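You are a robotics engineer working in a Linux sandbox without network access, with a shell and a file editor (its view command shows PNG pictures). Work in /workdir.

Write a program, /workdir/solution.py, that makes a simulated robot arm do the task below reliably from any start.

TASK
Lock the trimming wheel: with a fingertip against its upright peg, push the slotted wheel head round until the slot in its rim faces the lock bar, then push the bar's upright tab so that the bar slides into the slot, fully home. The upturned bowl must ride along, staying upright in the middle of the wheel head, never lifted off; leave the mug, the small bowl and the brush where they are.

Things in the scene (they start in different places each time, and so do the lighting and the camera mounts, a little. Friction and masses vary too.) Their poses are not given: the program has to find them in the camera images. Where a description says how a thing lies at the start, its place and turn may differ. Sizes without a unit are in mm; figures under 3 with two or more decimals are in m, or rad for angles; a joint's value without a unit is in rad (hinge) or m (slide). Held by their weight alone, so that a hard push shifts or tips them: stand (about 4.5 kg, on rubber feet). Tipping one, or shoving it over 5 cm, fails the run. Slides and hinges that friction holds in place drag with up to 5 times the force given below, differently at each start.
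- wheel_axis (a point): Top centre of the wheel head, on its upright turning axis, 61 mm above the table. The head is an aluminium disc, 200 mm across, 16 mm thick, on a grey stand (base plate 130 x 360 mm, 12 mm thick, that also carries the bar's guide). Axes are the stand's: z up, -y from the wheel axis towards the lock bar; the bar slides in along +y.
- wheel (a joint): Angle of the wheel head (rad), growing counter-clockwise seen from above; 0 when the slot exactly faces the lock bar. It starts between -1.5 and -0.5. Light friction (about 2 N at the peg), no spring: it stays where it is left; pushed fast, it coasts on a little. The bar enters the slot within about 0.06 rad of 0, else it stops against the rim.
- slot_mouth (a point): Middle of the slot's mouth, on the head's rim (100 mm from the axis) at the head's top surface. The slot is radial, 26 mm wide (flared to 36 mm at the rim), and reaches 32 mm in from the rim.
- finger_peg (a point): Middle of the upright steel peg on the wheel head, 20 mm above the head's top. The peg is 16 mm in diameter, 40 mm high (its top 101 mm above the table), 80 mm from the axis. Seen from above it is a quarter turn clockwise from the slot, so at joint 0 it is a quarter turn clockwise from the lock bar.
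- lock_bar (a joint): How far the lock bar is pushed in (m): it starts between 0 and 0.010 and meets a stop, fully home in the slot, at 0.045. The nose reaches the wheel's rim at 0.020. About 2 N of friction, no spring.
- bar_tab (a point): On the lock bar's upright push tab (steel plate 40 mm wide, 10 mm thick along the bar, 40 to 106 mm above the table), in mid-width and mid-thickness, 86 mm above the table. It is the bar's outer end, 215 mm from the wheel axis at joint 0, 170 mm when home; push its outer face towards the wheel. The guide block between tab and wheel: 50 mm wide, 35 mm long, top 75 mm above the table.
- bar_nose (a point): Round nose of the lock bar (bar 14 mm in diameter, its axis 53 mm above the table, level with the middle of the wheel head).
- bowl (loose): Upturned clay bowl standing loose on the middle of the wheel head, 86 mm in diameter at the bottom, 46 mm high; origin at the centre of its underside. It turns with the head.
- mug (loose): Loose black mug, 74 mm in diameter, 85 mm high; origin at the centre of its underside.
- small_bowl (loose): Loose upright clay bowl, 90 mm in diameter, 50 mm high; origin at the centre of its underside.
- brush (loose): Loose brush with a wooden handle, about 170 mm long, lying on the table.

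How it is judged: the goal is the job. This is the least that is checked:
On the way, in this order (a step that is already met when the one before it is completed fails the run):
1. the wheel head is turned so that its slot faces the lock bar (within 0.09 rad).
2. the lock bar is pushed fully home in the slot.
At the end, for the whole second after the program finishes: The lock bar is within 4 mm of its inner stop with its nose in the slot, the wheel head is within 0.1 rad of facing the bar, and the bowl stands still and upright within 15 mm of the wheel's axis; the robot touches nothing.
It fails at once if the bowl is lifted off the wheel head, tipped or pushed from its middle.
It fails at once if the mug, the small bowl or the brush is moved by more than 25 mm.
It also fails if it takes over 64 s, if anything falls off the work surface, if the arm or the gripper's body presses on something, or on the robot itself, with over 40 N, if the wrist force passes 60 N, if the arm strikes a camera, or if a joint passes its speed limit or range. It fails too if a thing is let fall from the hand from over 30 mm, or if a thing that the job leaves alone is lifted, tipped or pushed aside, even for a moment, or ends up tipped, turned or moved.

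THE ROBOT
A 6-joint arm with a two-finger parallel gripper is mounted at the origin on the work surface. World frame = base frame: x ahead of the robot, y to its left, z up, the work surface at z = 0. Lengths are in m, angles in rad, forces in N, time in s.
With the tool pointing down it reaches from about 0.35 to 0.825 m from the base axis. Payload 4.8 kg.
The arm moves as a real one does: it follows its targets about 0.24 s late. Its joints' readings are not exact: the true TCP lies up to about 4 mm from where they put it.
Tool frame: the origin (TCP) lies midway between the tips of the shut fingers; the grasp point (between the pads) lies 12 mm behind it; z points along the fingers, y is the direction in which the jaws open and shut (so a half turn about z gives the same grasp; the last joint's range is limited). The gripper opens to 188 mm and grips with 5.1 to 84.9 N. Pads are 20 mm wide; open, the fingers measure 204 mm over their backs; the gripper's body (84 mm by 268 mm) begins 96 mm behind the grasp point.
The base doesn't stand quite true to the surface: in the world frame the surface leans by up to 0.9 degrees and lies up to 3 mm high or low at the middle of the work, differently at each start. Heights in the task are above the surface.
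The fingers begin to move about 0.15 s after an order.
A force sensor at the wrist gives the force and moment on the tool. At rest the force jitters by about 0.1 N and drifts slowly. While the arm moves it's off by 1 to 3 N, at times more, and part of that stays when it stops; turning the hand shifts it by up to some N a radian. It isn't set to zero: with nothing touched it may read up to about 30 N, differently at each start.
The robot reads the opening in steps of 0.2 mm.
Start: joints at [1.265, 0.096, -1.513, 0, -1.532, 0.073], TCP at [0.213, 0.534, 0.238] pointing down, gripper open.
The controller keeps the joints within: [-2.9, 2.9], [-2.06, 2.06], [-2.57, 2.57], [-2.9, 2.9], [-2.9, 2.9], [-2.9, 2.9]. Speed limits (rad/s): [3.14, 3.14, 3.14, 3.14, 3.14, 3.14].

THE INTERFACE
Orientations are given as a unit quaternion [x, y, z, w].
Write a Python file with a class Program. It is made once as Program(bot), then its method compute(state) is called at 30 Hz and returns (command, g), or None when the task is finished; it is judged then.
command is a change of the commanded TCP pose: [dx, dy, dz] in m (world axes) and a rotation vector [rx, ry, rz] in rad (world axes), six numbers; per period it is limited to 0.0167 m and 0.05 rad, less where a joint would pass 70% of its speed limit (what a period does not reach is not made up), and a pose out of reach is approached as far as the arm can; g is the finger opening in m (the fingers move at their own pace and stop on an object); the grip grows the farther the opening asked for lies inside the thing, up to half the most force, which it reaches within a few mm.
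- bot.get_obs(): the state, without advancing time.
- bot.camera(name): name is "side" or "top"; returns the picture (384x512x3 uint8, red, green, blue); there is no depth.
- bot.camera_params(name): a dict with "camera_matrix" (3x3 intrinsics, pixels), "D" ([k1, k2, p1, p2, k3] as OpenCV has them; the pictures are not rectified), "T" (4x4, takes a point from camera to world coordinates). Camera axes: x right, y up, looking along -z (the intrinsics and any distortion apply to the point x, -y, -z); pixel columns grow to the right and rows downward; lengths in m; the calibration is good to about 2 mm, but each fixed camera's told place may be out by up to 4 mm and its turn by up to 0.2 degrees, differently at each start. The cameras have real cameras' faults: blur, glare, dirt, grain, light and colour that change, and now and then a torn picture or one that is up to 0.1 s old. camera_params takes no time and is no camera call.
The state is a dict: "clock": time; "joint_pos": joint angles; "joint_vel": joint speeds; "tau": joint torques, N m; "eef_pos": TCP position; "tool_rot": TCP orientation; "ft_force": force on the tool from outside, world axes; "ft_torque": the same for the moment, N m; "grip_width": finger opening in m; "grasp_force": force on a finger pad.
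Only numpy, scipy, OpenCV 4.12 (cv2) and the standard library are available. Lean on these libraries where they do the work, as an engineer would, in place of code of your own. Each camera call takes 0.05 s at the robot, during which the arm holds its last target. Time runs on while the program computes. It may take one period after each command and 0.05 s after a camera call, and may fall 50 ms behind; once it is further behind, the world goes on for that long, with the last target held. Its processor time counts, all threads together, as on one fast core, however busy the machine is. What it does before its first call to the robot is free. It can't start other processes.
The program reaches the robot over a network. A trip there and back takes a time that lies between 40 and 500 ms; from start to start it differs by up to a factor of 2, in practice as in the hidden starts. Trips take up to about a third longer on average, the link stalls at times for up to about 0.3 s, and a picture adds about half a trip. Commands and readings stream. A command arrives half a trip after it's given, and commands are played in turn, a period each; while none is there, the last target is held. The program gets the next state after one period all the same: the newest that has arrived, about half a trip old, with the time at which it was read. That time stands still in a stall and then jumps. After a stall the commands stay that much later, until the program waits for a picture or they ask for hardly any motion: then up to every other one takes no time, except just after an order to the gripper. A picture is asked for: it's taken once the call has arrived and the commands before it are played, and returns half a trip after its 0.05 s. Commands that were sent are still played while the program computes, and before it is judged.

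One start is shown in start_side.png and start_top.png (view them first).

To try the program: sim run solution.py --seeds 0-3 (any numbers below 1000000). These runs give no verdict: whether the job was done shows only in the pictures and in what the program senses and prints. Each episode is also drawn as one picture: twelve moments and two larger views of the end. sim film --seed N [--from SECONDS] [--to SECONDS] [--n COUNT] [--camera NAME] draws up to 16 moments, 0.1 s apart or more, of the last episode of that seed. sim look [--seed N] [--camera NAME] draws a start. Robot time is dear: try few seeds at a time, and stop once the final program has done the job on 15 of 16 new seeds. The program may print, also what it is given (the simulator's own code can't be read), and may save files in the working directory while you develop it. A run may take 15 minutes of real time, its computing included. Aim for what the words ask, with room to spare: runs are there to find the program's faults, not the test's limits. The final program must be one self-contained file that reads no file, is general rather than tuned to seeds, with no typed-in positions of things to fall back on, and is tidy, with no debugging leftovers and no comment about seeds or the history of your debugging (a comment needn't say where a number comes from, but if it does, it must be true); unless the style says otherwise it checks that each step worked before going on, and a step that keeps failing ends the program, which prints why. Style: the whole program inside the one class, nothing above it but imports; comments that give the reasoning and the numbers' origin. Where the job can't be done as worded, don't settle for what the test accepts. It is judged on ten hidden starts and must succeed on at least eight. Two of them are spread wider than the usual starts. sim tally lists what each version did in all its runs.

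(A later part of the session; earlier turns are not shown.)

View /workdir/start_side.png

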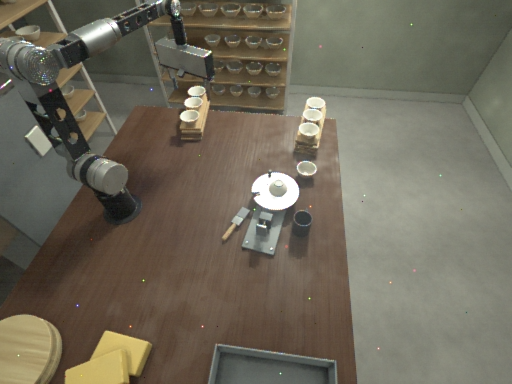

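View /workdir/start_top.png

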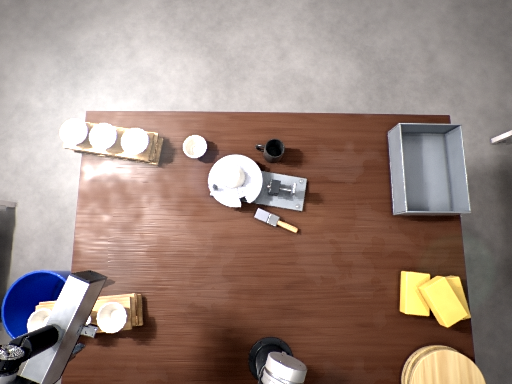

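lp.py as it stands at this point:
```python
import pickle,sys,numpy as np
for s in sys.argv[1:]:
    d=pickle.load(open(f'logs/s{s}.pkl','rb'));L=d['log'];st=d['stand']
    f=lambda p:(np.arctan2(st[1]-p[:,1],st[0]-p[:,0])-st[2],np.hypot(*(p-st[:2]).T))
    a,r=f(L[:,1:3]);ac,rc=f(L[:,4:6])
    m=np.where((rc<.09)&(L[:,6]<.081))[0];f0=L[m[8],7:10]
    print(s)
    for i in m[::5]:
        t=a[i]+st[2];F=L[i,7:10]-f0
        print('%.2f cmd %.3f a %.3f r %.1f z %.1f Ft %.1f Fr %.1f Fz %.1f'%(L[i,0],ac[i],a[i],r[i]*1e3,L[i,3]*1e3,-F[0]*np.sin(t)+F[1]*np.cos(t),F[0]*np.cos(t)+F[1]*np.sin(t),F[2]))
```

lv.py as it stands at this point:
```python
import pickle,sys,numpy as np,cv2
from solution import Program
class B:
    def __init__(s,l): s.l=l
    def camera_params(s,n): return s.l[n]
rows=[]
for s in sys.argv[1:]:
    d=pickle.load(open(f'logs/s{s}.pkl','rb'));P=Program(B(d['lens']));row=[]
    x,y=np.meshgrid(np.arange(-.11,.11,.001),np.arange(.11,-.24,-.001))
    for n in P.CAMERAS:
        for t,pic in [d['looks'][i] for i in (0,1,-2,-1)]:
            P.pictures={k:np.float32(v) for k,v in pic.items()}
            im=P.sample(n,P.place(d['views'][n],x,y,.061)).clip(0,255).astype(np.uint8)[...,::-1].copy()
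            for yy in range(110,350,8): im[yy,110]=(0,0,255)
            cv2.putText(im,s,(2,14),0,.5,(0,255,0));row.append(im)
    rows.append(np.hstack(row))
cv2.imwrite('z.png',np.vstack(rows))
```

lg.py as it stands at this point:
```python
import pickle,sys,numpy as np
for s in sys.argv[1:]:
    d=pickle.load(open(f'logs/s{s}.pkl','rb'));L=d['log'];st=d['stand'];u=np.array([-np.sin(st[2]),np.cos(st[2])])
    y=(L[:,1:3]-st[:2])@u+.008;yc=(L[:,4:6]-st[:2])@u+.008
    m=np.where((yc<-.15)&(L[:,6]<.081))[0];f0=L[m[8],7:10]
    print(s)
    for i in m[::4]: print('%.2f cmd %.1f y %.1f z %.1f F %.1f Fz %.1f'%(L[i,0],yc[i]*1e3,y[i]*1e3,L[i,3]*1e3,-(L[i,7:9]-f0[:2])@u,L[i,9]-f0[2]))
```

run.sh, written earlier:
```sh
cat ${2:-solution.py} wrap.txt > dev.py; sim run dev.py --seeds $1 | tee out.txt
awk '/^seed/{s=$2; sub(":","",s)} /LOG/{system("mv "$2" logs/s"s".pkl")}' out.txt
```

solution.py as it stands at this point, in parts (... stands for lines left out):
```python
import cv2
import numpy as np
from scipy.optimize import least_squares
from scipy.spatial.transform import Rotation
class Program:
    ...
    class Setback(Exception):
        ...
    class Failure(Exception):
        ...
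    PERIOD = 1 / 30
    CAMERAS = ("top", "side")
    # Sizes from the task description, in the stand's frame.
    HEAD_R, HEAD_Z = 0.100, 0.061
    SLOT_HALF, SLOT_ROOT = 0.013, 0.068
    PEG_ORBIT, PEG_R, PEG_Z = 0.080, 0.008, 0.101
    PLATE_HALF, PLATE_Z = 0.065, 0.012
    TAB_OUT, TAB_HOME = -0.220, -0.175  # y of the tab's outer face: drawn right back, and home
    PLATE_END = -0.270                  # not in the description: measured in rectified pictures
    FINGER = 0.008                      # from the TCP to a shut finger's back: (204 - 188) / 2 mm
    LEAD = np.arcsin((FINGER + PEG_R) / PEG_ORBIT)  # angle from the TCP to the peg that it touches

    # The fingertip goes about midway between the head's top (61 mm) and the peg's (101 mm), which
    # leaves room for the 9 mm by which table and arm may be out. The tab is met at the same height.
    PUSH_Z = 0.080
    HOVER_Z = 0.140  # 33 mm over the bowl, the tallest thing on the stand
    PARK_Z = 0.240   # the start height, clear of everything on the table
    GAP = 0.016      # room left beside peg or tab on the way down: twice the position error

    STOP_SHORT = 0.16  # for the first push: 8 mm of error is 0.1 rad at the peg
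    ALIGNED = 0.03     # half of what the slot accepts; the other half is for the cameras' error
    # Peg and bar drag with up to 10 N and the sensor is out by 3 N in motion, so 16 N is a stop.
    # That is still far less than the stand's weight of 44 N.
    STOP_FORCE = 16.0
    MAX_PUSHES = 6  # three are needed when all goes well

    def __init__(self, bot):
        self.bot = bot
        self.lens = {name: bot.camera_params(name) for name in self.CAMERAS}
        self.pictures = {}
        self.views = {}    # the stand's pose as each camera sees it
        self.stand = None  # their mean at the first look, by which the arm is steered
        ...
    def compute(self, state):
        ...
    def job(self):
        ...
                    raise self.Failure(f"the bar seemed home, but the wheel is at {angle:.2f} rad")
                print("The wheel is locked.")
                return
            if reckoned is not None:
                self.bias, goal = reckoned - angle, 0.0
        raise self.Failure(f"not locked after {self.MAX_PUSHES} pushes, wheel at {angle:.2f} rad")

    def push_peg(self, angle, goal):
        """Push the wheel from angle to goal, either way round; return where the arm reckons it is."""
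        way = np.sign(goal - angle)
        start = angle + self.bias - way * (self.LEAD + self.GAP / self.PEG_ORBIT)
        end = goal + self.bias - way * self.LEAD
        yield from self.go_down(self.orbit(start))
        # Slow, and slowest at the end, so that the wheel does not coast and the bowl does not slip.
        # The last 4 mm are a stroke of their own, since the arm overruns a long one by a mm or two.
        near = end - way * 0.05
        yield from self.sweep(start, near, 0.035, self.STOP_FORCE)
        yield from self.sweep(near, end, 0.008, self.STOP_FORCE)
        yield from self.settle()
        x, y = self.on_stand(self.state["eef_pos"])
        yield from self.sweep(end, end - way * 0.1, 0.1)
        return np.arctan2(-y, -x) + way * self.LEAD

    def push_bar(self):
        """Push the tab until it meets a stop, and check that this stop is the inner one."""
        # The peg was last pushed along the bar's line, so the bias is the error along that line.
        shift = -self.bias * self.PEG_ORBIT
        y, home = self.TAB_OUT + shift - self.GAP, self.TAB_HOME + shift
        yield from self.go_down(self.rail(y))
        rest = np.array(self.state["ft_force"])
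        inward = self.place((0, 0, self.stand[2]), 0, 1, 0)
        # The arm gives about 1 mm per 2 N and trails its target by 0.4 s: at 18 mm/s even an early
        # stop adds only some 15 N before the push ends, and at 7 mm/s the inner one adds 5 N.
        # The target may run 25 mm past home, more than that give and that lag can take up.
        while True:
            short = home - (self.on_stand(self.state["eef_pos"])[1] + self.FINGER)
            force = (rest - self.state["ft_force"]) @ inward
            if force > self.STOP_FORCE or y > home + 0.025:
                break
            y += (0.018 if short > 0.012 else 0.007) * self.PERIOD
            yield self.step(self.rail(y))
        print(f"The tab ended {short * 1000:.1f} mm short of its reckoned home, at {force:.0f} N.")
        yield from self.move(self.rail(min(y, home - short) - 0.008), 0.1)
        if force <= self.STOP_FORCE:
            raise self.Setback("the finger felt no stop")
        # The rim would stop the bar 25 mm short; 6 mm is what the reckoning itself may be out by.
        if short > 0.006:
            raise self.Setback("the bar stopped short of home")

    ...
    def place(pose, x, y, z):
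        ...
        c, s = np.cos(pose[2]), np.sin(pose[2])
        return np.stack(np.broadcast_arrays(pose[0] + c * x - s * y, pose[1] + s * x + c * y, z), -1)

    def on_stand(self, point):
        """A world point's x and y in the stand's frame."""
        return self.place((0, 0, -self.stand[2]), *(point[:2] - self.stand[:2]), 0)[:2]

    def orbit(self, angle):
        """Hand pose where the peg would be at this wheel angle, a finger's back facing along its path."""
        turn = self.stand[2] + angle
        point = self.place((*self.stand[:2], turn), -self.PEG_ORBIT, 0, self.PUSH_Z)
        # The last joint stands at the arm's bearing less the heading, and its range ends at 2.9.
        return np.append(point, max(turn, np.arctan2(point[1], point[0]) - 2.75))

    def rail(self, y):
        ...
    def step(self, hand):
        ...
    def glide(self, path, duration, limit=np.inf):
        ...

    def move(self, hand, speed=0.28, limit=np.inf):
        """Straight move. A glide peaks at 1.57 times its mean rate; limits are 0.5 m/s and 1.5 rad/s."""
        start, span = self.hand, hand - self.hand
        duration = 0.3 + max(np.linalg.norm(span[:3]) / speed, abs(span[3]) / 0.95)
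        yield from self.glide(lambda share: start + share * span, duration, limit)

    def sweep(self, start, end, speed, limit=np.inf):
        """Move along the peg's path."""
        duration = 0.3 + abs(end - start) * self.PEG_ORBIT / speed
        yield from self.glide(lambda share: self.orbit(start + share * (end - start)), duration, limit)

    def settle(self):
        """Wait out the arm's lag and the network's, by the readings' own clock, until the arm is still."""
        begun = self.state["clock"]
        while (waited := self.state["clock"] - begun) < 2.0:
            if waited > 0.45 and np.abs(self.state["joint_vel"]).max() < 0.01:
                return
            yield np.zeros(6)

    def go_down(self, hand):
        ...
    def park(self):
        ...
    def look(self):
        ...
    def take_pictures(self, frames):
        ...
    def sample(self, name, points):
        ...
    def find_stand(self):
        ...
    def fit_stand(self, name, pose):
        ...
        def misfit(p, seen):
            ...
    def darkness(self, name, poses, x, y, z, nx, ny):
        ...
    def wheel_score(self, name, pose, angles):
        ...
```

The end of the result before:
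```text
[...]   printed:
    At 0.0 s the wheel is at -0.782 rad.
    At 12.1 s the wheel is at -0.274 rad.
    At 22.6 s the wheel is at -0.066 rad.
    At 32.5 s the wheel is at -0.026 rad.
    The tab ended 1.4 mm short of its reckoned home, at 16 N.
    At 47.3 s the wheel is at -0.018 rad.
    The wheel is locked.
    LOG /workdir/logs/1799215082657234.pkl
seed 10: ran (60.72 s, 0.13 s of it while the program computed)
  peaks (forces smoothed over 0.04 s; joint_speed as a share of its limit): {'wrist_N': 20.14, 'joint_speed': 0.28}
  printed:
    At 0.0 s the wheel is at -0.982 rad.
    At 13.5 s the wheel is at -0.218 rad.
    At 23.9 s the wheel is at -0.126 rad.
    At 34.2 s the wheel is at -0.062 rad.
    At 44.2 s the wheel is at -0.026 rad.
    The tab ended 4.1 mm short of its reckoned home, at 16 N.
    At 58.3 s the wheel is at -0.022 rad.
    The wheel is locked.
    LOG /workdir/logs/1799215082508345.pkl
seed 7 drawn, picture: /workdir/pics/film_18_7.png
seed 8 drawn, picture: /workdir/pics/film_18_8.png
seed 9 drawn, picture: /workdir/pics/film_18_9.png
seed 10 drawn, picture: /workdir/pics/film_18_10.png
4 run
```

```bash
cd /workdir; python3 lp.py 10 9 | cut -c1-70; python3 lv.py 7 8 9 10
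```

View /workdir/z.png

```text
10
6.16 cmd -1.383 a -1.404 r 78.3 z 105.4 Ft -0.3 Fr 0.6 Fz 0.3
6.33 cmd -1.383 a -1.395 r 78.1 z 93.3 Ft 0.5 Fr 0.0 Fz -0.0
6.50 cmd -1.383 a -1.389 r 78.0 z 84.8 Ft -0.0 Fr 0.0 Fz 0.7
6.66 cmd -1.383 a -1.388 r 78.0 z 81.5 Ft 0.2 Fr 0.2 Fz 0.2
6.83 cmd -1.379 a -1.388 r 78.0 z 80.4 Ft 0.2 Fr -0.3 Fz 0.6
6.94 cmd -1.357 a -1.388 r 77.9 z 80.2 Ft 0.2 Fr -0.0 Fz 0.7
7.16 cmd -1.314 a -1.378 r 78.8 z 79.3 Ft 0.3 Fr 0.3 Fz 0.4
7.33 cmd -1.255 a -1.351 r 79.0 z 76.7 Ft 0.6 Fr -0.2 Fz 1.0
7.49 cmd -1.179 a -1.316 r 79.0 z 77.4 Ft 0.2 Fr -0.3 Fz 1.2
7.67 cmd -1.092 a -1.263 r 79.1 z 78.8 Ft 0.7 Fr 0.1 Fz 0.8
7.83 cmd -0.997 a -1.238 r 79.5 z 79.0 Ft 8.7 Fr -1.6 Fz -3.6
7.99 cmd -0.897 a -1.157 r 79.3 z 79.0 Ft 7.9 Fr 1.6 Fz -3.5
8.16 cmd -0.797 a -1.069 r 79.2 z 79.1 Ft 8.2 Fr 1.4 Fz -4.3
8.32 cmd -0.702 a -0.973 r 79.0 z 79.1 Ft 7.7 Fr 3.2 Fz -4.1
8.49 cmd -0.615 a -0.877 r 78.8 z 79.1 Ft 8.6 Fr 4.3 Fz -5.3
8.67 cmd -0.540 a -0.778 r 78.7 z 79.2 Ft 7.6 Fr 4.4 Fz -4.7
8.83 cmd -0.480 a -0.704 r 79.5 z 79.6 Ft 8.8 Fr 2.9 Fz -5.3
8.99 cmd -0.438 a -0.629 r 79.5 z 79.6 Ft 8.1 Fr 2.9 Fz -4.1
9.15 cmd -0.415 a -0.569 r 79.5 z 79.6 Ft 8.6 Fr 3.2 Fz -3.9
9.32 cmd -0.411 a -0.520 r 79.5 z 79.6 Ft 7.4 Fr 3.9 Fz -5.0
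9.47 cmd -0.404 a -0.494 r 79.5 z 79.6 Ft 7.6 Fr 3.7 Fz -4.7
9.65 cmd -0.390 a -0.480 r 79.5 z 79.6 Ft 8.3 Fr 3.0 Fz -4.6
9.82 cmd -0.374 a -0.470 r 79.5 z 79.6 Ft 7.8 Fr 2.9 Fz -4.1
10.00 cmd -0.363 a -0.456 r 79.5 z 79.6 Ft 7.9 Fr 2.8 Fz -4.1
10.16 cmd -0.361 a -0.442 r 79.5 z 79.6 Ft 7.8 Fr 3.0 Fz -3.9
10.32 cmd -0.361 a -0.433 r 79.5 z 79.6 Ft 8.0 Fr 3.1 Fz -4.0
10.48 cmd -0.361 a -0.429 r 79.5 z 79.5 Ft 7.9 Fr 3.3 Fz -4.1
10.66 cmd -0.368 a -0.428 r 79.5 z 79.6 Ft 8.1 Fr 3.0 Fz -3.9
10.82 cmd -0.424 a -0.428 r 79.5 z 79.6 Ft 7.8 Fr 3.2 Fz -3.9
10.99 cmd -0.461 a -0.428 r 79.4 z 79.6 Ft 8.4 Fr 4.1 Fz -4.5
18.00 cmd -0.628 a -0.629 r 79.4 z 93.2 Ft 0.4 Fr 0.0 Fz 0.5
18.18 cmd -0.628 a -0.628 r 79.4 z 84.7 Ft -0.2 Fr -0.1 Fz 0.2
18.35 cmd -0.628 a -0.629 r 79.4 z 81.1 Ft 0.3 Fr -0.3 Fz 0.5
18.51 cmd -0.628 a -0.629 r 79.4 z 80.1 Ft 0.1 Fr -0.2 Fz 0.6
18.68 cmd -0.610 a -0.629 r 79.4 z 79.8 Ft -0.0 Fr -0.2 Fz 0.7
18.84 cmd -0.559 a -0.626 r 79.5 z 79.4 Ft -0.0 Fr -0.3 Fz 0.3
19.01 cmd -0.486 a -0.607 r 80.6 z 77.4 Ft 0.3 Fr 0.1 Fz 0.5
19.18 cmd -0.404 a -0.573 r 82.2 z 76.5 Ft -0.3 Fr -0.8 Fz 0.7
19.34 cmd -0.330 a -0.530 r 84.0 z 76.6 Ft -0.0 Fr -0.6 Fz 0.7
19.52 cmd -0.279 a -0.454 r 83.6 z 76.7 Ft 0.1 Fr -0.7 Fz 1.0
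19.68 cmd -0.261 a -0.420 r 83.8 z 76.8 Ft 6.4 Fr -2.0 Fz -0.5
19.84 cmd -0.257 a -0.392 r 84.0 z 76.9 Ft 7.4 Fr -1.2 Fz -0.3
20.02 cmd -0.245 a -0.370 r 84.0 z 76.8 Ft 6.6 Fr -1.2 Fz -1.1
20.18 cmd -0.229 a -0.361 r 84.1 z 76.8 Ft 7.4 Fr -1.5 Fz -0.9
20.34 cmd -0.216 a -0.349 r 84.1 z 76.8 Ft 7.6 Fr -1.5 Fz -0.9
20.51 cmd -0.211 a -0.335 r 84.1 z 76.8 Ft 7.4 Fr -1.6 Fz -0.3
20.66 cmd -0.211 a -0.324 r 84.1 z 76.8 Ft 7.2 Fr -2.3 Fz -0.5
20.84 cmd -0.211 a -0.318 r 84.1 z 76.8 Ft 7.0 Fr -2.2 Fz -0.5
21.01 cmd -0.211 a -0.316 r 84.1 z 76.8 Ft 7.0 Fr -2.3 Fz -0.5
21.16 cmd -0.248 a -0.316 r 84.1 z 76.8 Ft 7.0 Fr -2.0 Fz -0.4
21.33 cmd -0.304 a -0.316 r 84.1 z 76.8 Ft 7.0 Fr -1.8 Fz -0.2
28.30 cmd -0.516 a -0.526 r 80.1 z 103.1 Ft -0.3 Fr -0.2 Fz 0.6
28.47 cmd -0.516 a -0.528 r 80.1 z 96.1 Ft 0.1 Fr -0.1 Fz 0.8
28.62 cmd -0.516 a -0.524 r 80.1 z 88.4 Ft 0.3 Fr -0.1 Fz 0.3
28.77 cmd -0.516 a -0.524 r 80.2 z 82.9 Ft -0.2 Fr -0.1 Fz 0.3
28.95 cmd -0.516 a -0.525 r 80.1 z 80.8 Ft -0.1 Fr -0.4 Fz 0.2
29.13 cmd -0.508 a -0.525 r 80.1 z 80.1 Ft 0.3 Fr 0.1 Fz 0.5
29.29 cmd -0.464 a -0.524 r 80.1 z 79.9 Ft 0.3 Fr -0.3 Fz 0.6
29.47 cmd -0.394 a -0.521 r 80.3 z 79.5 Ft 0.4 Fr -0.1 Fz 0.7
29.62 cmd -0.319 a -0.504 r 81.5 z 77.5 Ft 0.2 Fr 0.3 Fz 0.4
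29.79 cmd -0.262 a -0.473 r 83.3 z 76.7 Ft -0.2 Fr -0.7 Fz 0.5
29.94 cmd -0.241 a -0.422 r 83.5 z 76.7 Ft 0.3 Fr -0.5 Fz 0.8
30.12 cmd -0.237 a -0.354 r 83.2 z 76.7 Ft 0.2 Fr -0.1 Fz 0.7
30.29 cmd -0.225 a -0.318 r 83.0 z 77.0 Ft 3.9 Fr -1.2 Fz -1.8
30.46 cmd -0.209 a -0.310 r 83.1 z 77.1 Ft 7.4 Fr -2.4 Fz -4.8
30.63 cmd -0.196 a -0.294 r 83.1 z 77.1 Ft 7.7 Fr -2.4 Fz -5.0
30.80 cmd -0.191 a -0.279 r 83.2 z 77.1 Ft 7.1 Fr -2.4 Fz -4.3
30.96 cmd -0.191 a -0.266 r 83.2 z 77.1 Ft 7.3 Fr -2.6 Fz -4.6
31.13 cmd -0.191 a -0.257 r 83.2 z 77.1 Ft 7.8 Fr -2.9 Fz -4.4
31.28 cmd -0.191 a -0.254 r 83.2 z 77.1 Ft 7.4 Fr -2.7 Fz -4.7
31.44 cmd -0.216 a -0.254 r 83.2 z 77.1 Ft 7.2 Fr -3.0 Fz -4.4
31.63 cmd -0.276 a -0.254 r 83.2 z 77.1 Ft 7.3 Fr -2.8 Fz -4.6
31.80 cmd -0.291 a -0.254 r 82.9 z 77.1 Ft 7.1 Fr -0.6 Fz -5.3
38.73 cmd -0.454 a -0.451 r 79.2 z 89.5 Ft 0.2 Fr 0.3 Fz -0.3
38.88 cmd -0.454 a -0.450 r 79.1 z 83.3 Ft 0.1 Fr -0.4 Fz 1.0
39.05 cmd -0.454 a -0.450 r 79.0 z 80.9 Ft 0.4 Fr -0.3 Fz 0.5
39.23 cmd -0.451 a -0.450 r 79.0 z 80.2 Ft 0.1 Fr -0.5 Fz 0.6
39.39 cmd -0.413 a -0.450 r 79.0 z 79.9 Ft 0.1 Fr -0.7 Fz 1.0
39.55 cmd -0.348 a -0.441 r 79.3 z 79.2 Ft -0.4 Fr -0.0 Fz 0.9
39.72 cmd -0.284 a -0.414 r 80.7 z 76.6 Ft -0.4 Fr -0.3 Fz -0.6
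39.88 cmd -0.246 a -0.379 r 81.9 z 76.5 Ft -0.4 Fr -0.3 Fz 0.4
40.05 cmd -0.242 a -0.323 r 81.8 z 76.5 Ft 0.2 Fr -0.2 Fz 0.8
40.23 cmd -0.233 a -0.278 r 81.0 z 77.5 Ft -0.3 Fr -0.6 Fz 1.1
40.38 cmd -0.218 a -0.260 r 80.3 z 78.5 Ft 2.1 Fr -0.5 Fz -1.1
40.55 cmd -0.202 a -0.257 r 80.4 z 78.6 Ft 6.3 Fr -0.7 Fz -4.0
40.72 cmd -0.193 a -0.254 r 80.5 z 78.7 Ft 8.0 Fr -1.1 Fz -4.1
40.88 cmd -0.193 a -0.240 r 80.5 z 78.6 Ft 7.3 Fr -1.2 Fz -4.6
41.05 cmd -0.193 a -0.231 r 80.5 z 78.6 Ft 7.3 Fr -1.2 Fz -4.3
41.22 cmd -0.193 a -0.228 r 80.6 z 78.6 Ft 7.4 Fr -0.9 Fz -4.4
41.39 cmd -0.207 a -0.228 r 80.5 z 78.6 Ft 7.1 Fr -0.9 Fz -4.5
41.55 cmd -0.268 a -0.227 r 80.6 z 78.6 Ft 7.2 Fr -1.1 Fz -4.5
41.73 cmd -0.293 a -0.227 r 80.3 z 78.7 Ft 7.5 Fr 1.0 Fz -5.5
9
5.45 cmd -1.183 a -1.198 r 79.1 z 97.2 Ft 0.6 Fr -0.9 Fz 0.3
5.62 cmd -1.183 a -1.191 r 79.2 z 87.7 Ft 0.1 Fr -0.7 Fz 0.4
5.78 cmd -1.183 a -1.187 r 79.3 z 82.4 Ft 0.2 Fr -0.3 Fz 0.5
5.95 cmd -1.183 a -1.186 r 79.3 z 80.7 Ft -0.1 Fr -0.8 Fz 0.7
6.12 cmd -1.175 a -1.186 r 79.3 z 80.1 Ft -0.3 Fr -0.9 Fz 0.3
6.28 cmd -1.144 a -1.185 r 79.4 z 79.9 Ft -0.0 Fr -1.0 Fz 0.5
6.45 cmd -1.090 a -1.171 r 79.7 z 78.7 Ft -0.0 Fr -0.8 Fz 0.5
6.62 cmd -1.018 a -1.137 r 80.6 z 76.9 Ft 0.4 Fr -1.0 Fz -0.1
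6.78 cmd -0.931 a -1.095 r 80.4 z 78.1 Ft 0.1 Fr -0.6 Fz 0.1
6.95 cmd -0.836 a -1.026 r 80.3 z 78.3 Ft 0.0 Fr -0.5 Fz 0.7
7.12 cmd -0.739 a -0.985 r 80.9 z 78.5 Ft 5.3 Fr 3.5 Fz -3.6
7.28 cmd -0.645 a -0.928 r 81.9 z 78.9 Ft 5.4 Fr 1.9 Fz -2.6
7.45 cmd -0.561 a -0.836 r 82.0 z 78.9 Ft 6.9 Fr 1.0 Fz -1.5
7.62 cmd -0.492 a -0.749 r 82.1 z 79.0 Ft 6.8 Fr -0.5 Fz -1.2
7.78 cmd -0.443 a -0.669 r 82.1 z 79.0 Ft 6.7 Fr -1.0 Fz -0.6
7.95 cmd -0.416 a -0.602 r 82.1 z 79.0 Ft 6.8 Fr -1.2 Fz 0.3
8.12 cmd -0.411 a -0.554 r 82.2 z 79.0 Ft 6.3 Fr -2.6 Fz 1.3
8.28 cmd -0.404 a -0.526 r 82.1 z 79.0 Ft 6.3 Fr -2.5 Fz 1.8
8.45 cmd -0.390 a -0.514 r 82.2 z 79.0 Ft 6.5 Fr -2.9 Fz 1.5
8.62 cmd -0.374 a -0.505 r 82.2 z 79.0 Ft 6.9 Fr -3.5 Fz 2.0
8.78 cmd -0.363 a -0.493 r 82.2 z 79.0 Ft 6.7 Fr -3.4 Fz 2.6
8.95 cmd -0.361 a -0.479 r 82.1 z 79.0 Ft 6.6 Fr -4.0 Fz 2.2
9.12 cmd -0.361 a -0.468 r 82.1 z 79.0 Ft 6.2 Fr -3.8 Fz 2.8
9.28 cmd -0.361 a -0.464 r 82.1 z 79.0 Ft 6.5 Fr -3.6 Fz 2.8
9.45 cmd -0.368 a -0.463 r 82.1 z 79.0 Ft 6.4 Fr -3.7 Fz 2.6
9.62 cmd -0.424 a -0.463 r 82.1 z 78.9 Ft 6.6 Fr -3.5 Fz 2.8
9.78 cmd -0.461 a -0.463 r 82.0 z 79.0 Ft 5.9 Fr -3.5 Fz 2.9
16.57 cmd -0.663 a -0.664 r 79.4 z 93.3 Ft -0.1 Fr 0.6 Fz 0.3
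16.73 cmd -0.663 a -0.662 r 79.4 z 85.1 Ft 0.0 Fr -0.8 Fz 0.2
16.89 cmd -0.663 a -0.662 r 79.3 z 81.5 Ft 0.0 Fr -0.2 Fz 0.4
17.06 cmd -0.663 a -0.663 r 79.3 z 80.3 Ft 0.1 Fr -0.2 Fz 0.4
17.23 cmd -0.646 a -0.663 r 79.3 z 79.9 Ft -0.0 Fr -0.4 Fz 0.3
17.40 cmd -0.598 a -0.660 r 79.2 z 79.8 Ft 0.3 Fr -0.3 Fz 0.6
17.56 cmd -0.527 a -0.642 r 79.4 z 78.8 Ft 0.0 Fr -0.0 Fz 0.9
17.73 cmd -0.443 a -0.596 r 79.9 z 77.0 Ft 0.4 Fr -0.4 Fz 0.6
17.89 cmd -0.361 a -0.534 r 79.9 z 77.1 Ft 0.2 Fr -0.7 Fz 0.1
18.06 cmd -0.293 a -0.467 r 79.9 z 77.1 Ft 4.3 Fr -1.3 Fz -0.1
18.23 cmd -0.251 a -0.450 r 81.7 z 77.2 Ft 8.1 Fr -3.1 Fz 0.5
18.40 cmd -0.240 a -0.384 r 81.8 z 77.2 Ft 6.4 Fr -2.9 Fz 1.4
18.57 cmd -0.235 a -0.336 r 81.8 z 77.3 Ft 6.4 Fr -2.6 Fz 1.1
18.73 cmd -0.222 a -0.314 r 81.9 z 77.3 Ft 6.3 Fr -1.9 Fz 1.3
18.90 cmd -0.207 a -0.303 r 81.9 z 77.3 Ft 7.0 Fr -2.4 Fz 1.6
19.07 cmd -0.194 a -0.290 r 81.9 z 77.3 Ft 6.1 Fr -2.1 Fz 1.3
19.23 cmd -0.190 a -0.276 r 81.9 z 77.3 Ft 6.2 Fr -2.4 Fz 1.2
19.40 cmd -0.190 a -0.264 r 81.9 z 77.3 Ft 6.4 Fr -1.8 Fz 1.3
19.57 cmd -0.190 a -0.258 r 81.9 z 77.3 Ft 6.4 Fr -1.7 Fz 1.4
19.73 cmd -0.190 a -0.257 r 81.9 z 77.3 Ft 6.6 Fr -2.1 Fz 1.4
19.90 cmd -0.227 a -0.256 r 81.9 z 77.3 Ft 6.4 Fr -1.7 Fz 1.2
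20.07 cmd -0.283 a -0.256 r 81.9 z 77.3 Ft 6.6 Fr -1.5 Fz 1.0
26.86 cmd -0.457 a -0.454 r 79.2 z 106.0 Ft 1.0 Fr -0.6 Fz -0.1
27.03 cmd -0.457 a -0.453 r 79.3 z 93.8 Ft 0.1 Fr -0.3 Fz 0.5
27.20 cmd -0.457 a -0.453 r 79.4 z 85.3 Ft 0.3 Fr -0.0 Fz 0.0
27.36 cmd -0.457 a -0.453 r 79.3 z 81.6 Ft 0.0 Fr -0.1 Fz 0.5
27.53 cmd -0.456 a -0.451 r 79.2 z 80.3 Ft 0.2 Fr -0.0 Fz 0.6
27.69 cmd -0.425 a -0.450 r 79.2 z 80.0 Ft 0.6 Fr 0.0 Fz 0.6
27.86 cmd -0.363 a -0.445 r 79.3 z 79.6 Ft 0.3 Fr -0.5 Fz 0.3
28.02 cmd -0.295 a -0.411 r 79.6 z 78.4 Ft 0.4 Fr -0.5 Fz 0.2
28.20 cmd -0.249 a -0.350 r 80.1 z 76.7 Ft 0.3 Fr -0.5 Fz 0.0
28.37 cmd -0.241 a -0.291 r 80.2 z 76.6 Ft 0.2 Fr 0.6 Fz 0.4
28.52 cmd -0.234 a -0.263 r 80.4 z 76.8 Ft 1.1 Fr -0.1 Fz -1.1
28.70 cmd -0.219 a -0.262 r 79.9 z 78.8 Ft 0.3 Fr -0.1 Fz 0.4
28.85 cmd -0.204 a -0.259 r 80.0 z 79.2 Ft 3.4 Fr -1.3 Fz -1.0
29.02 cmd -0.193 a -0.246 r 80.0 z 79.2 Ft 6.4 Fr -1.2 Fz -1.6
29.19 cmd -0.191 a -0.231 r 80.0 z 79.2 Ft 6.8 Fr -0.7 Fz -1.3
29.37 cmd -0.191 a -0.220 r 80.0 z 79.2 Ft 6.7 Fr -1.0 Fz -1.2
29.53 cmd -0.191 a -0.216 r 80.0 z 79.2 Ft 6.8 Fr -1.1 Fz -1.1
29.70 cmd -0.198 a -0.215 r 80.0 z 79.2 Ft 6.5 Fr -1.0 Fz -1.2
29.87 cmd -0.254 a -0.215 r 80.0 z 79.2 Ft 6.5 Fr -1.2 Fz -1.1
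30.03 cmd -0.291 a -0.216 r 79.9 z 79.2 Ft 7.1 Fr -0.1 Fz -1.5
```

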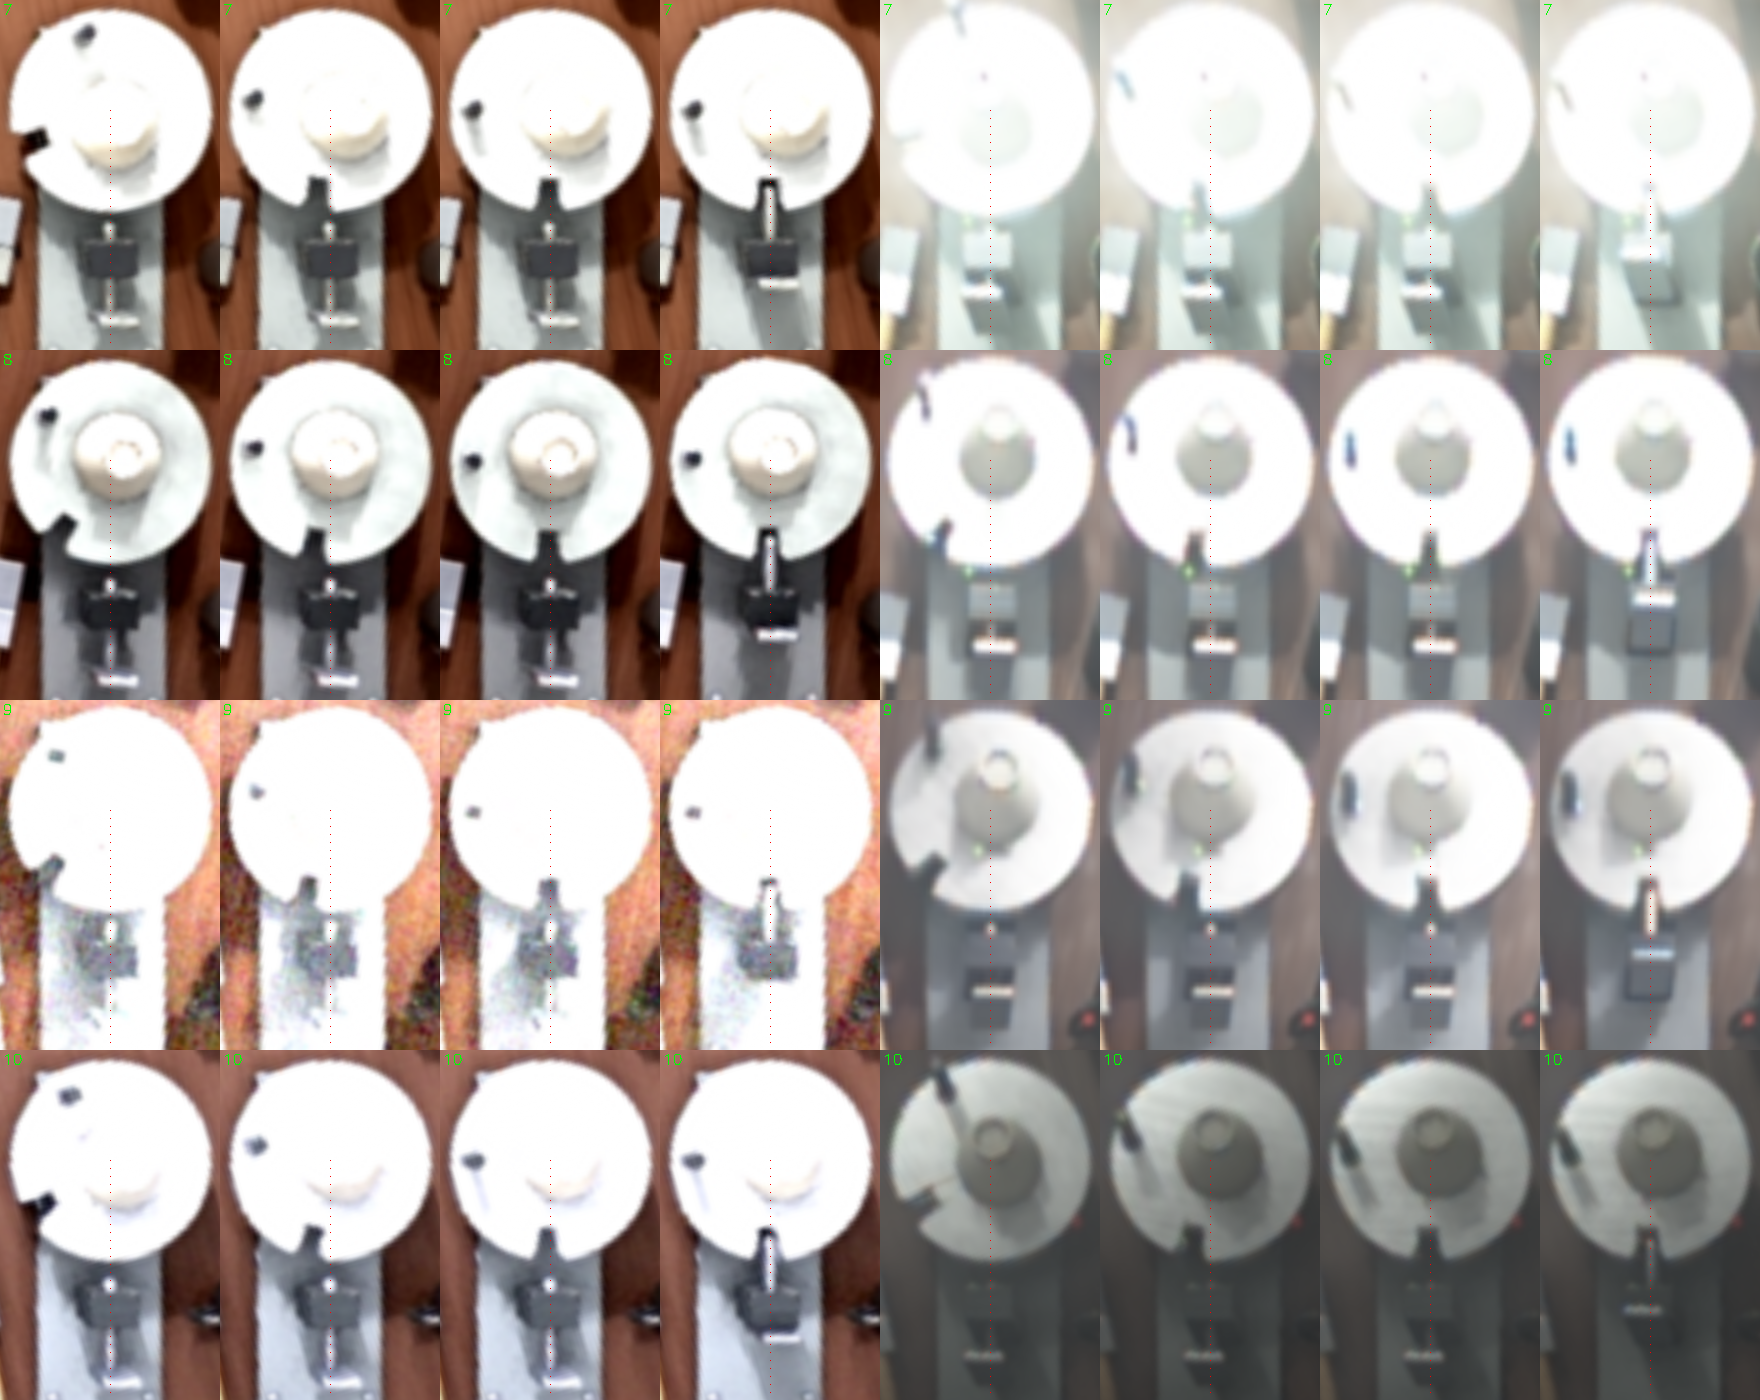

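```bash
cd /workdir; cat > ed.py <<'E'
s=open('solution.py').read()
def rep(a,b):
    global s
    assert s.count(a)==1,a
    s=s.replace(a,b)
i=s.index("    def push_peg(");j=s.index("    def push_bar(")
s=s[:i]+'''    def push_peg(self, angle, goal):
        """Push the wheel from angle to goal, either way round; return where the arm reckons it is."""
        way = np.sign(goal - angle)
        target = angle + self.bias - way * (self.LEAD + self.GAP / self.PEG_ORBIT)
        end = goal + self.bias - way * self.LEAD
        yield from self.go_down(self.orbit(target))
        rest = np.array(self.state["ft_force"])
        # A stiff wheel holds the arm up to 10 mm behind its target, so the target is fed on until
        # the measured finger arrives. The feed is at most 35 mm/s, so that the bowl does not slip,
        # and dies down with what is left, gently enough for the arm's lag, so nothing coasts.
        # It ends 1 mm early: that much is still on its way at the last 3 mm/s.
        blocked = False
        while not blocked and (left := way * (end - self.finger_angle()) * self.PEG_ORBIT) > 0.001:
            target += way * np.clip(0.8 * left, 0.003, 0.035) * self.PERIOD / self.PEG_ORBIT
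            yield self.step(self.orbit(target))
            blocked = (np.linalg.norm(self.state["ft_force"] - rest) > self.JAM_FORCE
                       or way * (target - end) * self.PEG_ORBIT > self.OVERRUN)
        if not blocked:
            yield from self.settle()
        reached = self.finger_angle()
        yield from self.move(self.orbit(reached - way * 0.08), 0.1)
        if blocked:
            raise self.Setback("the wheel would not turn")
        return reached + way * self.LEAD

'''+s[j:]
i=s.index("    def sweep(");j=s.index("    def settle(")
s=s[:i]+s[j:]
rep('''        # The arm gives about 1 mm per 2 N and trails its target by 0.4 s: at 18 mm/s even an early
        # stop adds only some 15 N before the push ends, and at 7 mm/s the inner one adds 5 N.
        # The target may run 25 mm past home, more than that give and that lag can take up.
''','''        # The arm gives 1 mm to 1 or 2 N and trails its target by about 0.4 s: at 18 mm/s an early
        # stop adds at most 15 N before the push ends, and at 7 mm/s the inner one adds 5 N.
''')
rep("y > home + 0.025","y > home + self.OVERRUN")
rep('''    # Peg and bar drag with up to 10 N and the sensor is out by 3 N in motion, so 16 N is a stop.
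    # That is still far less than the stand's weight of 44 N.
    STOP_FORCE = 16.0
    MAX_PUSHES = 6  # three are needed when all goes well
''','''    # Peg and bar drag with up to 10 N and the sensor is out by 3 N or more in motion. Both limits
    # lie above that and well below the stand's weight of 44 N.
    STOP_FORCE = 17.0  # along the bar
    JAM_FORCE = 22.0   # at the peg, in any direction: the finger's friction adds to the drag
    OVERRUN = 0.035    # how far a target may run past its goal: more than the arm gives at these forces
    MAX_PUSHES = 6     # three are needed when all goes well
''')
rep('''    FINGER = 0.008                      # from the TCP to a shut finger's back: (204 - 188) / 2 mm
''','''    # From the TCP to a shut finger's back: 8 mm by the description. The rest is the value at which
    # touching the peg from one side and the tab from the other gives the same place for the stand.
    FINGER = 0.0095
''')
rep('''    def orbit(self, angle):''','''    def finger_angle(self):
        """The wheel angle at which the peg would stand where the TCP is."""
        x, y = self.on_stand(self.state["eef_pos"])
        return np.arctan2(-y, -x)

    def orbit(self, angle):''')
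open('solution.py','w').write(s)
E
python3 ed.py; bash run.sh 8-11
```

```text
seed 8: stopped at 64.00 s: out of time (64.0 s, 0.15 s of it while the program computed)
  peaks (forces smoothed over 0.04 s; joint_speed as a share of its limit): {'wrist_N': 17.14, 'joint_speed': 0.3}
  printed:
    At 0.0 s the wheel is at -0.622 rad.
    At 13.3 s the wheel is at -0.118 rad.
    At 25.0 s the wheel is at 0.014 rad.
    The tab ended -22.3 mm short of its reckoned home, at 16 N.
    Setback: the finger felt no stop.
    At 43.0 s the wheel is at -0.006 rad.
    The tab ended -23.9 mm short of its reckoned home, at 14 N.
    Setback: the finger felt no stop.
    At 61.2 s the wheel is at 0.006 rad.
seed 9: ran (42.8 s, 0.12 s of it while the program computed)
  peaks (forces smoothed over 0.04 s; joint_speed as a share of its limit): {'wrist_N': 21.45, 'joint_speed': 0.29}
  printed:
    At 0.0 s the wheel is at -0.782 rad.
    At 13.5 s the wheel is at -0.182 rad.
    At 25.1 s the wheel is at -0.002 rad.
    The tab ended -1.4 mm short of its reckoned home, at 17 N.
    At 40.4 s the wheel is at 0.002 rad.
    The wheel is locked.
    LOG /workdir/logs/1799215177640670.pkl
seed 10: ran (43.88 s, 0.13 s of it while the program computed)
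  peaks (forces smoothed over 0.04 s; joint_speed as a share of its limit): {'wrist_N': 20.24, 'joint_speed': 0.29}
  printed:
    At 0.0 s the wheel is at -0.982 rad.
    At 14.9 s the wheel is at -0.166 rad.
    At 26.3 s the wheel is at -0.006 rad.
    The tab ended 1.3 mm short of its reckoned home, at 17 N.
    At 41.6 s the wheel is at -0.006 rad.
    The wheel is locked.
    LOG /workdir/logs/1799215177693975.pkl
seed 11: ran (45.11 s, 0.12 s of it while the program computed)
  peaks (forces smoothed over 0.04 s; joint_speed as a share of its limit): {'wrist_N': 20.14, 'joint_speed': 0.34}
  printed:
    At 0.0 s the wheel is at -1.346 rad.
    At 16.4 s the wheel is at -0.142 rad.
    At 28.2 s the wheel is at -0.006 rad.
    The tab ended -0.5 mm short of its reckoned home, at 17 N.
    At 42.7 s the wheel is at -0.006 rad.
    The wheel is locked.
    LOG /workdir/logs/1799215178140301.pkl
seed 8 drawn, picture: /workdir/pics/film_22_8.png
seed 9 drawn, picture: /workdir/pics/film_22_9.png
seed 10 drawn, picture: /workdir/pics/film_22_10.png
seed 11 drawn, picture: /workdir/pics/film_22_11.png
4 run
```

```bash
cd /workdir; sim film --seed 8 --from 26 --to 62 --n 3 --camera top; python3 lg.py 9 10 11 | awk 'NF==1|| $5>-200' | awk 'NF==1||NR%2' 
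```

View /workdir/pics/film_22_8.png

```text
picture: /workdir/pics/part_0_8.png
9
34.04 cmd -183.9 y -195.4 z 80.1 F 5.2 Fz -3.5
34.31 cmd -179.5 y -190.6 z 80.0 F 5.2 Fz -3.6
34.58 cmd -177.6 y -186.0 z 80.0 F 5.0 Fz -4.0
34.84 cmd -175.7 y -183.3 z 80.0 F 4.9 Fz -3.8
35.11 cmd -173.9 y -181.4 z 80.0 F 5.1 Fz -3.7
35.38 cmd -172.0 y -179.5 z 80.0 F 5.1 Fz -4.0
35.63 cmd -170.1 y -177.7 z 80.0 F 5.0 Fz -4.0
35.91 cmd -168.3 y -177.4 z 80.0 F 9.4 Fz -4.9
36.17 cmd -166.4 y -177.4 z 80.1 F 11.9 Fz -5.9
36.44 cmd -164.5 y -177.4 z 80.1 F 15.0 Fz -6.8
36.71 cmd -164.2 y -177.3 z 80.2 F 17.2 Fz -7.8
36.98 cmd -178.6 y -177.3 z 80.3 F 19.2 Fz -8.5
37.24 cmd -185.3 y -177.4 z 80.2 F 12.8 Fz -9.4
10
35.53 cmd -183.5 y -198.8 z 80.0 F 7.7 Fz -1.9
35.80 cmd -178.7 y -194.0 z 80.0 F 7.7 Fz -2.0
36.08 cmd -174.6 y -189.1 z 80.0 F 7.8 Fz -1.5
36.34 cmd -172.7 y -184.3 z 80.0 F 7.9 Fz -1.5
36.61 cmd -170.9 y -181.4 z 80.0 F 8.1 Fz -1.3
36.88 cmd -169.0 y -179.3 z 80.0 F 8.0 Fz -1.3
37.14 cmd -167.1 y -179.1 z 80.0 F 11.4 Fz -1.5
37.41 cmd -165.3 y -179.0 z 80.1 F 13.3 Fz -1.8
37.67 cmd -163.4 y -179.0 z 80.1 F 16.3 Fz -2.3
37.94 cmd -165.9 y -179.0 z 80.2 F 18.5 Fz -3.0
38.22 cmd -182.2 y -179.0 z 80.2 F 19.4 Fz -3.0
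11
37.01 cmd -181.2 y -196.6 z 80.0 F 8.5 Fz -2.5
37.27 cmd -176.4 y -192.0 z 80.0 F 7.9 Fz -2.4
37.54 cmd -172.0 y -187.0 z 80.0 F 8.3 Fz -2.2
37.80 cmd -170.1 y -182.3 z 80.0 F 8.0 Fz -2.5
38.08 cmd -168.2 y -178.2 z 79.9 F 8.1 Fz -2.7
38.33 cmd -166.4 y -176.0 z 80.0 F 7.7 Fz -3.3
38.60 cmd -164.5 y -175.0 z 80.0 F 10.8 Fz -3.8
38.87 cmd -162.6 y -175.0 z 80.1 F 14.1 Fz -4.2
39.14 cmd -161.0 y -174.9 z 80.1 F 17.3 Fz -5.2
39.39 cmd -172.0 y -174.2 z 80.2 F 17.3 Fz -5.8
39.67 cmd -182.9 y -172.9 z 80.1 F 16.7 Fz -5.7
```

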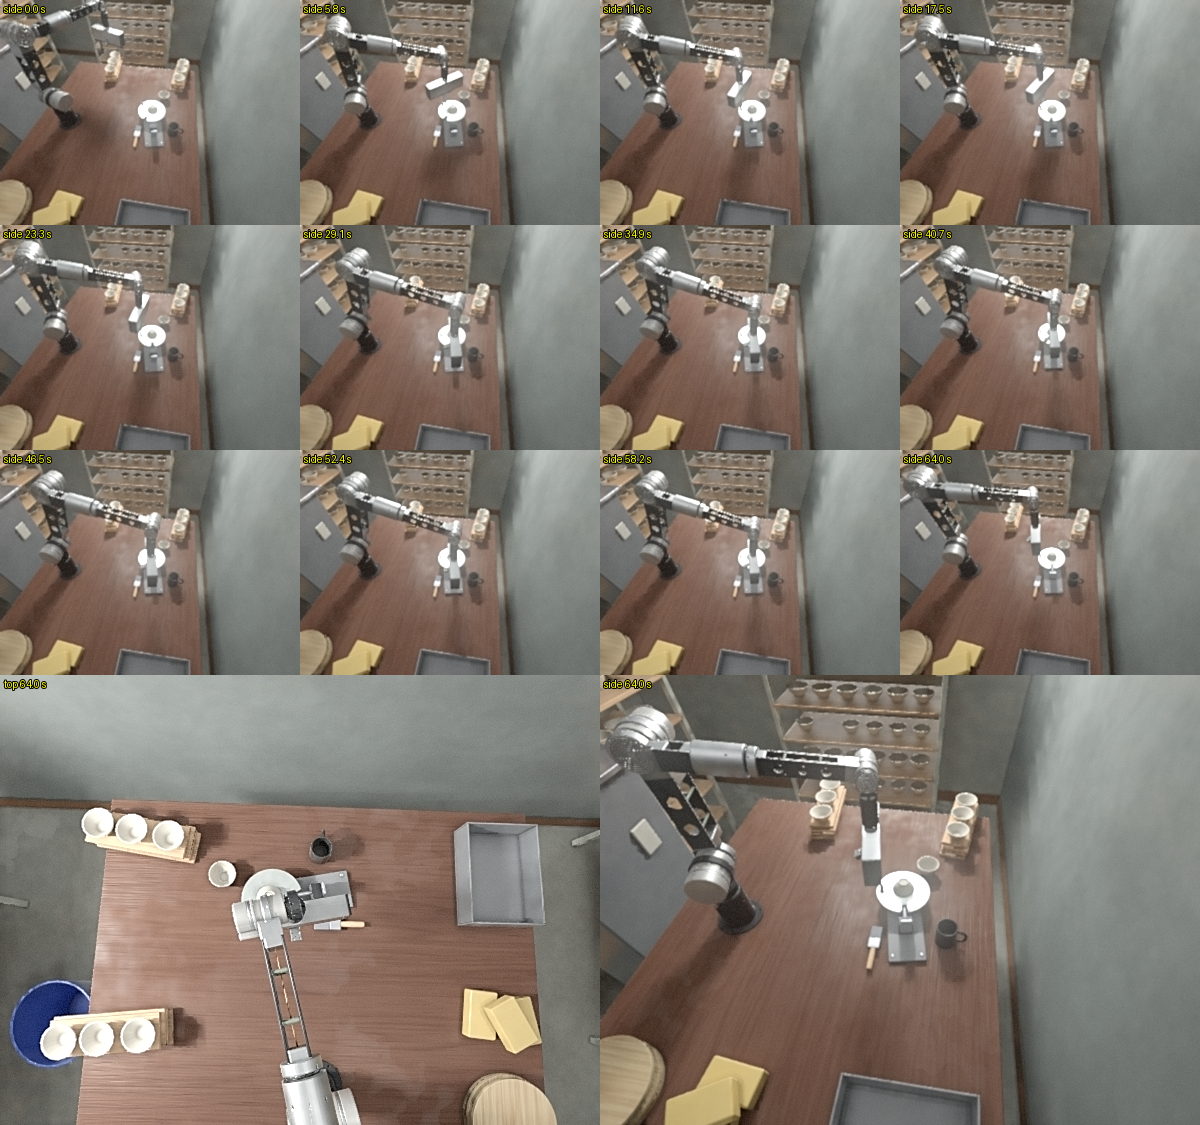

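```bash
cd /workdir; cat > t3.py <<'E'
import pickle,numpy as np,glob,sys
from solution import Program
class B:
    def __init__(s,d): s.d=d;s.i=0
    def camera_params(s,n): return s.d['lens'][n]
ys=np.arange(-.235,-.155,.0005)
def tab(P,n,pose):
    x=np.linspace(-.016,.016,9)
    pr=[P.sample(n,P.place(pose,x,ys[:,None]+d,.106)).mean(-1) for d in(-.009,0,.009)]
    return np.maximum(np.median(np.minimum(pr[1]-pr[0],pr[1]-pr[2]),1),0)
for f in sorted(glob.glob('logs/s*.pkl')):
    d=pickle.load(open(f,'rb'));P=Program(B(d));o=f
    for k in(0,-2,-1):
        P.pictures={n:np.float32(v) for n,v in d['looks'][k][1].items()}
        V={n:P.fit_stand(n,d['stand'])[0] for n in P.CAMERAS}
        S={n:tab(P,n,V[n]) for n in V};s=sum(S.values())
        o+=' | '+' '.join('%5.1f(%3.0f)'%(ys[v.argmax()]*1e3+215,v.max()) for v in [*S.values(),s])
    print(o)
E
python3 t3.py
```

```text
logs/s1.pkl |   5.0(  4)   3.5( 68)   4.0( 68) |   4.5(  3)   3.5( 72)   4.0( 73) |  45.5(  4)  45.0( 56)  45.0( 58)
logs/s10.pkl |   4.0( 78)   2.0( 45)   3.0(118) |   3.5( 79)   2.0( 49)   3.0(122) |  46.0( 95)  46.0( 49)  46.0(144)
logs/s11.pkl |  12.5( 40)  10.0( 87)  10.5(115) |  12.0(  5)  10.0( 93)  10.5( 96) |  45.0( 21)  45.5( 91)  45.5(111)
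logs/s2.pkl |   9.0(114)   6.0( 91)   7.5(195) |   8.5(117)   5.5( 91)   7.5(181) |  45.0(110)  42.5(110)  44.0(208)
logs/s7.pkl |  10.0( 92)   5.5( 74)   8.5(130) |  10.0( 92)   4.5( 81)   8.0(111) |  45.5(113)  44.5( 13)  45.0(125)
logs/s8.pkl |   6.5(116)   3.0(105)   5.0(204) |   6.0(116)   3.0(109)   4.5(199) |  46.5(151)  46.5( 65)  46.5(216)
logs/s9.pkl | -20.0(  1)   8.5( 98)   8.5( 98) |  44.0(  1)   9.0( 98)   9.0( 98) | -20.0(  0)  46.0( 78)  46.0( 79)
```

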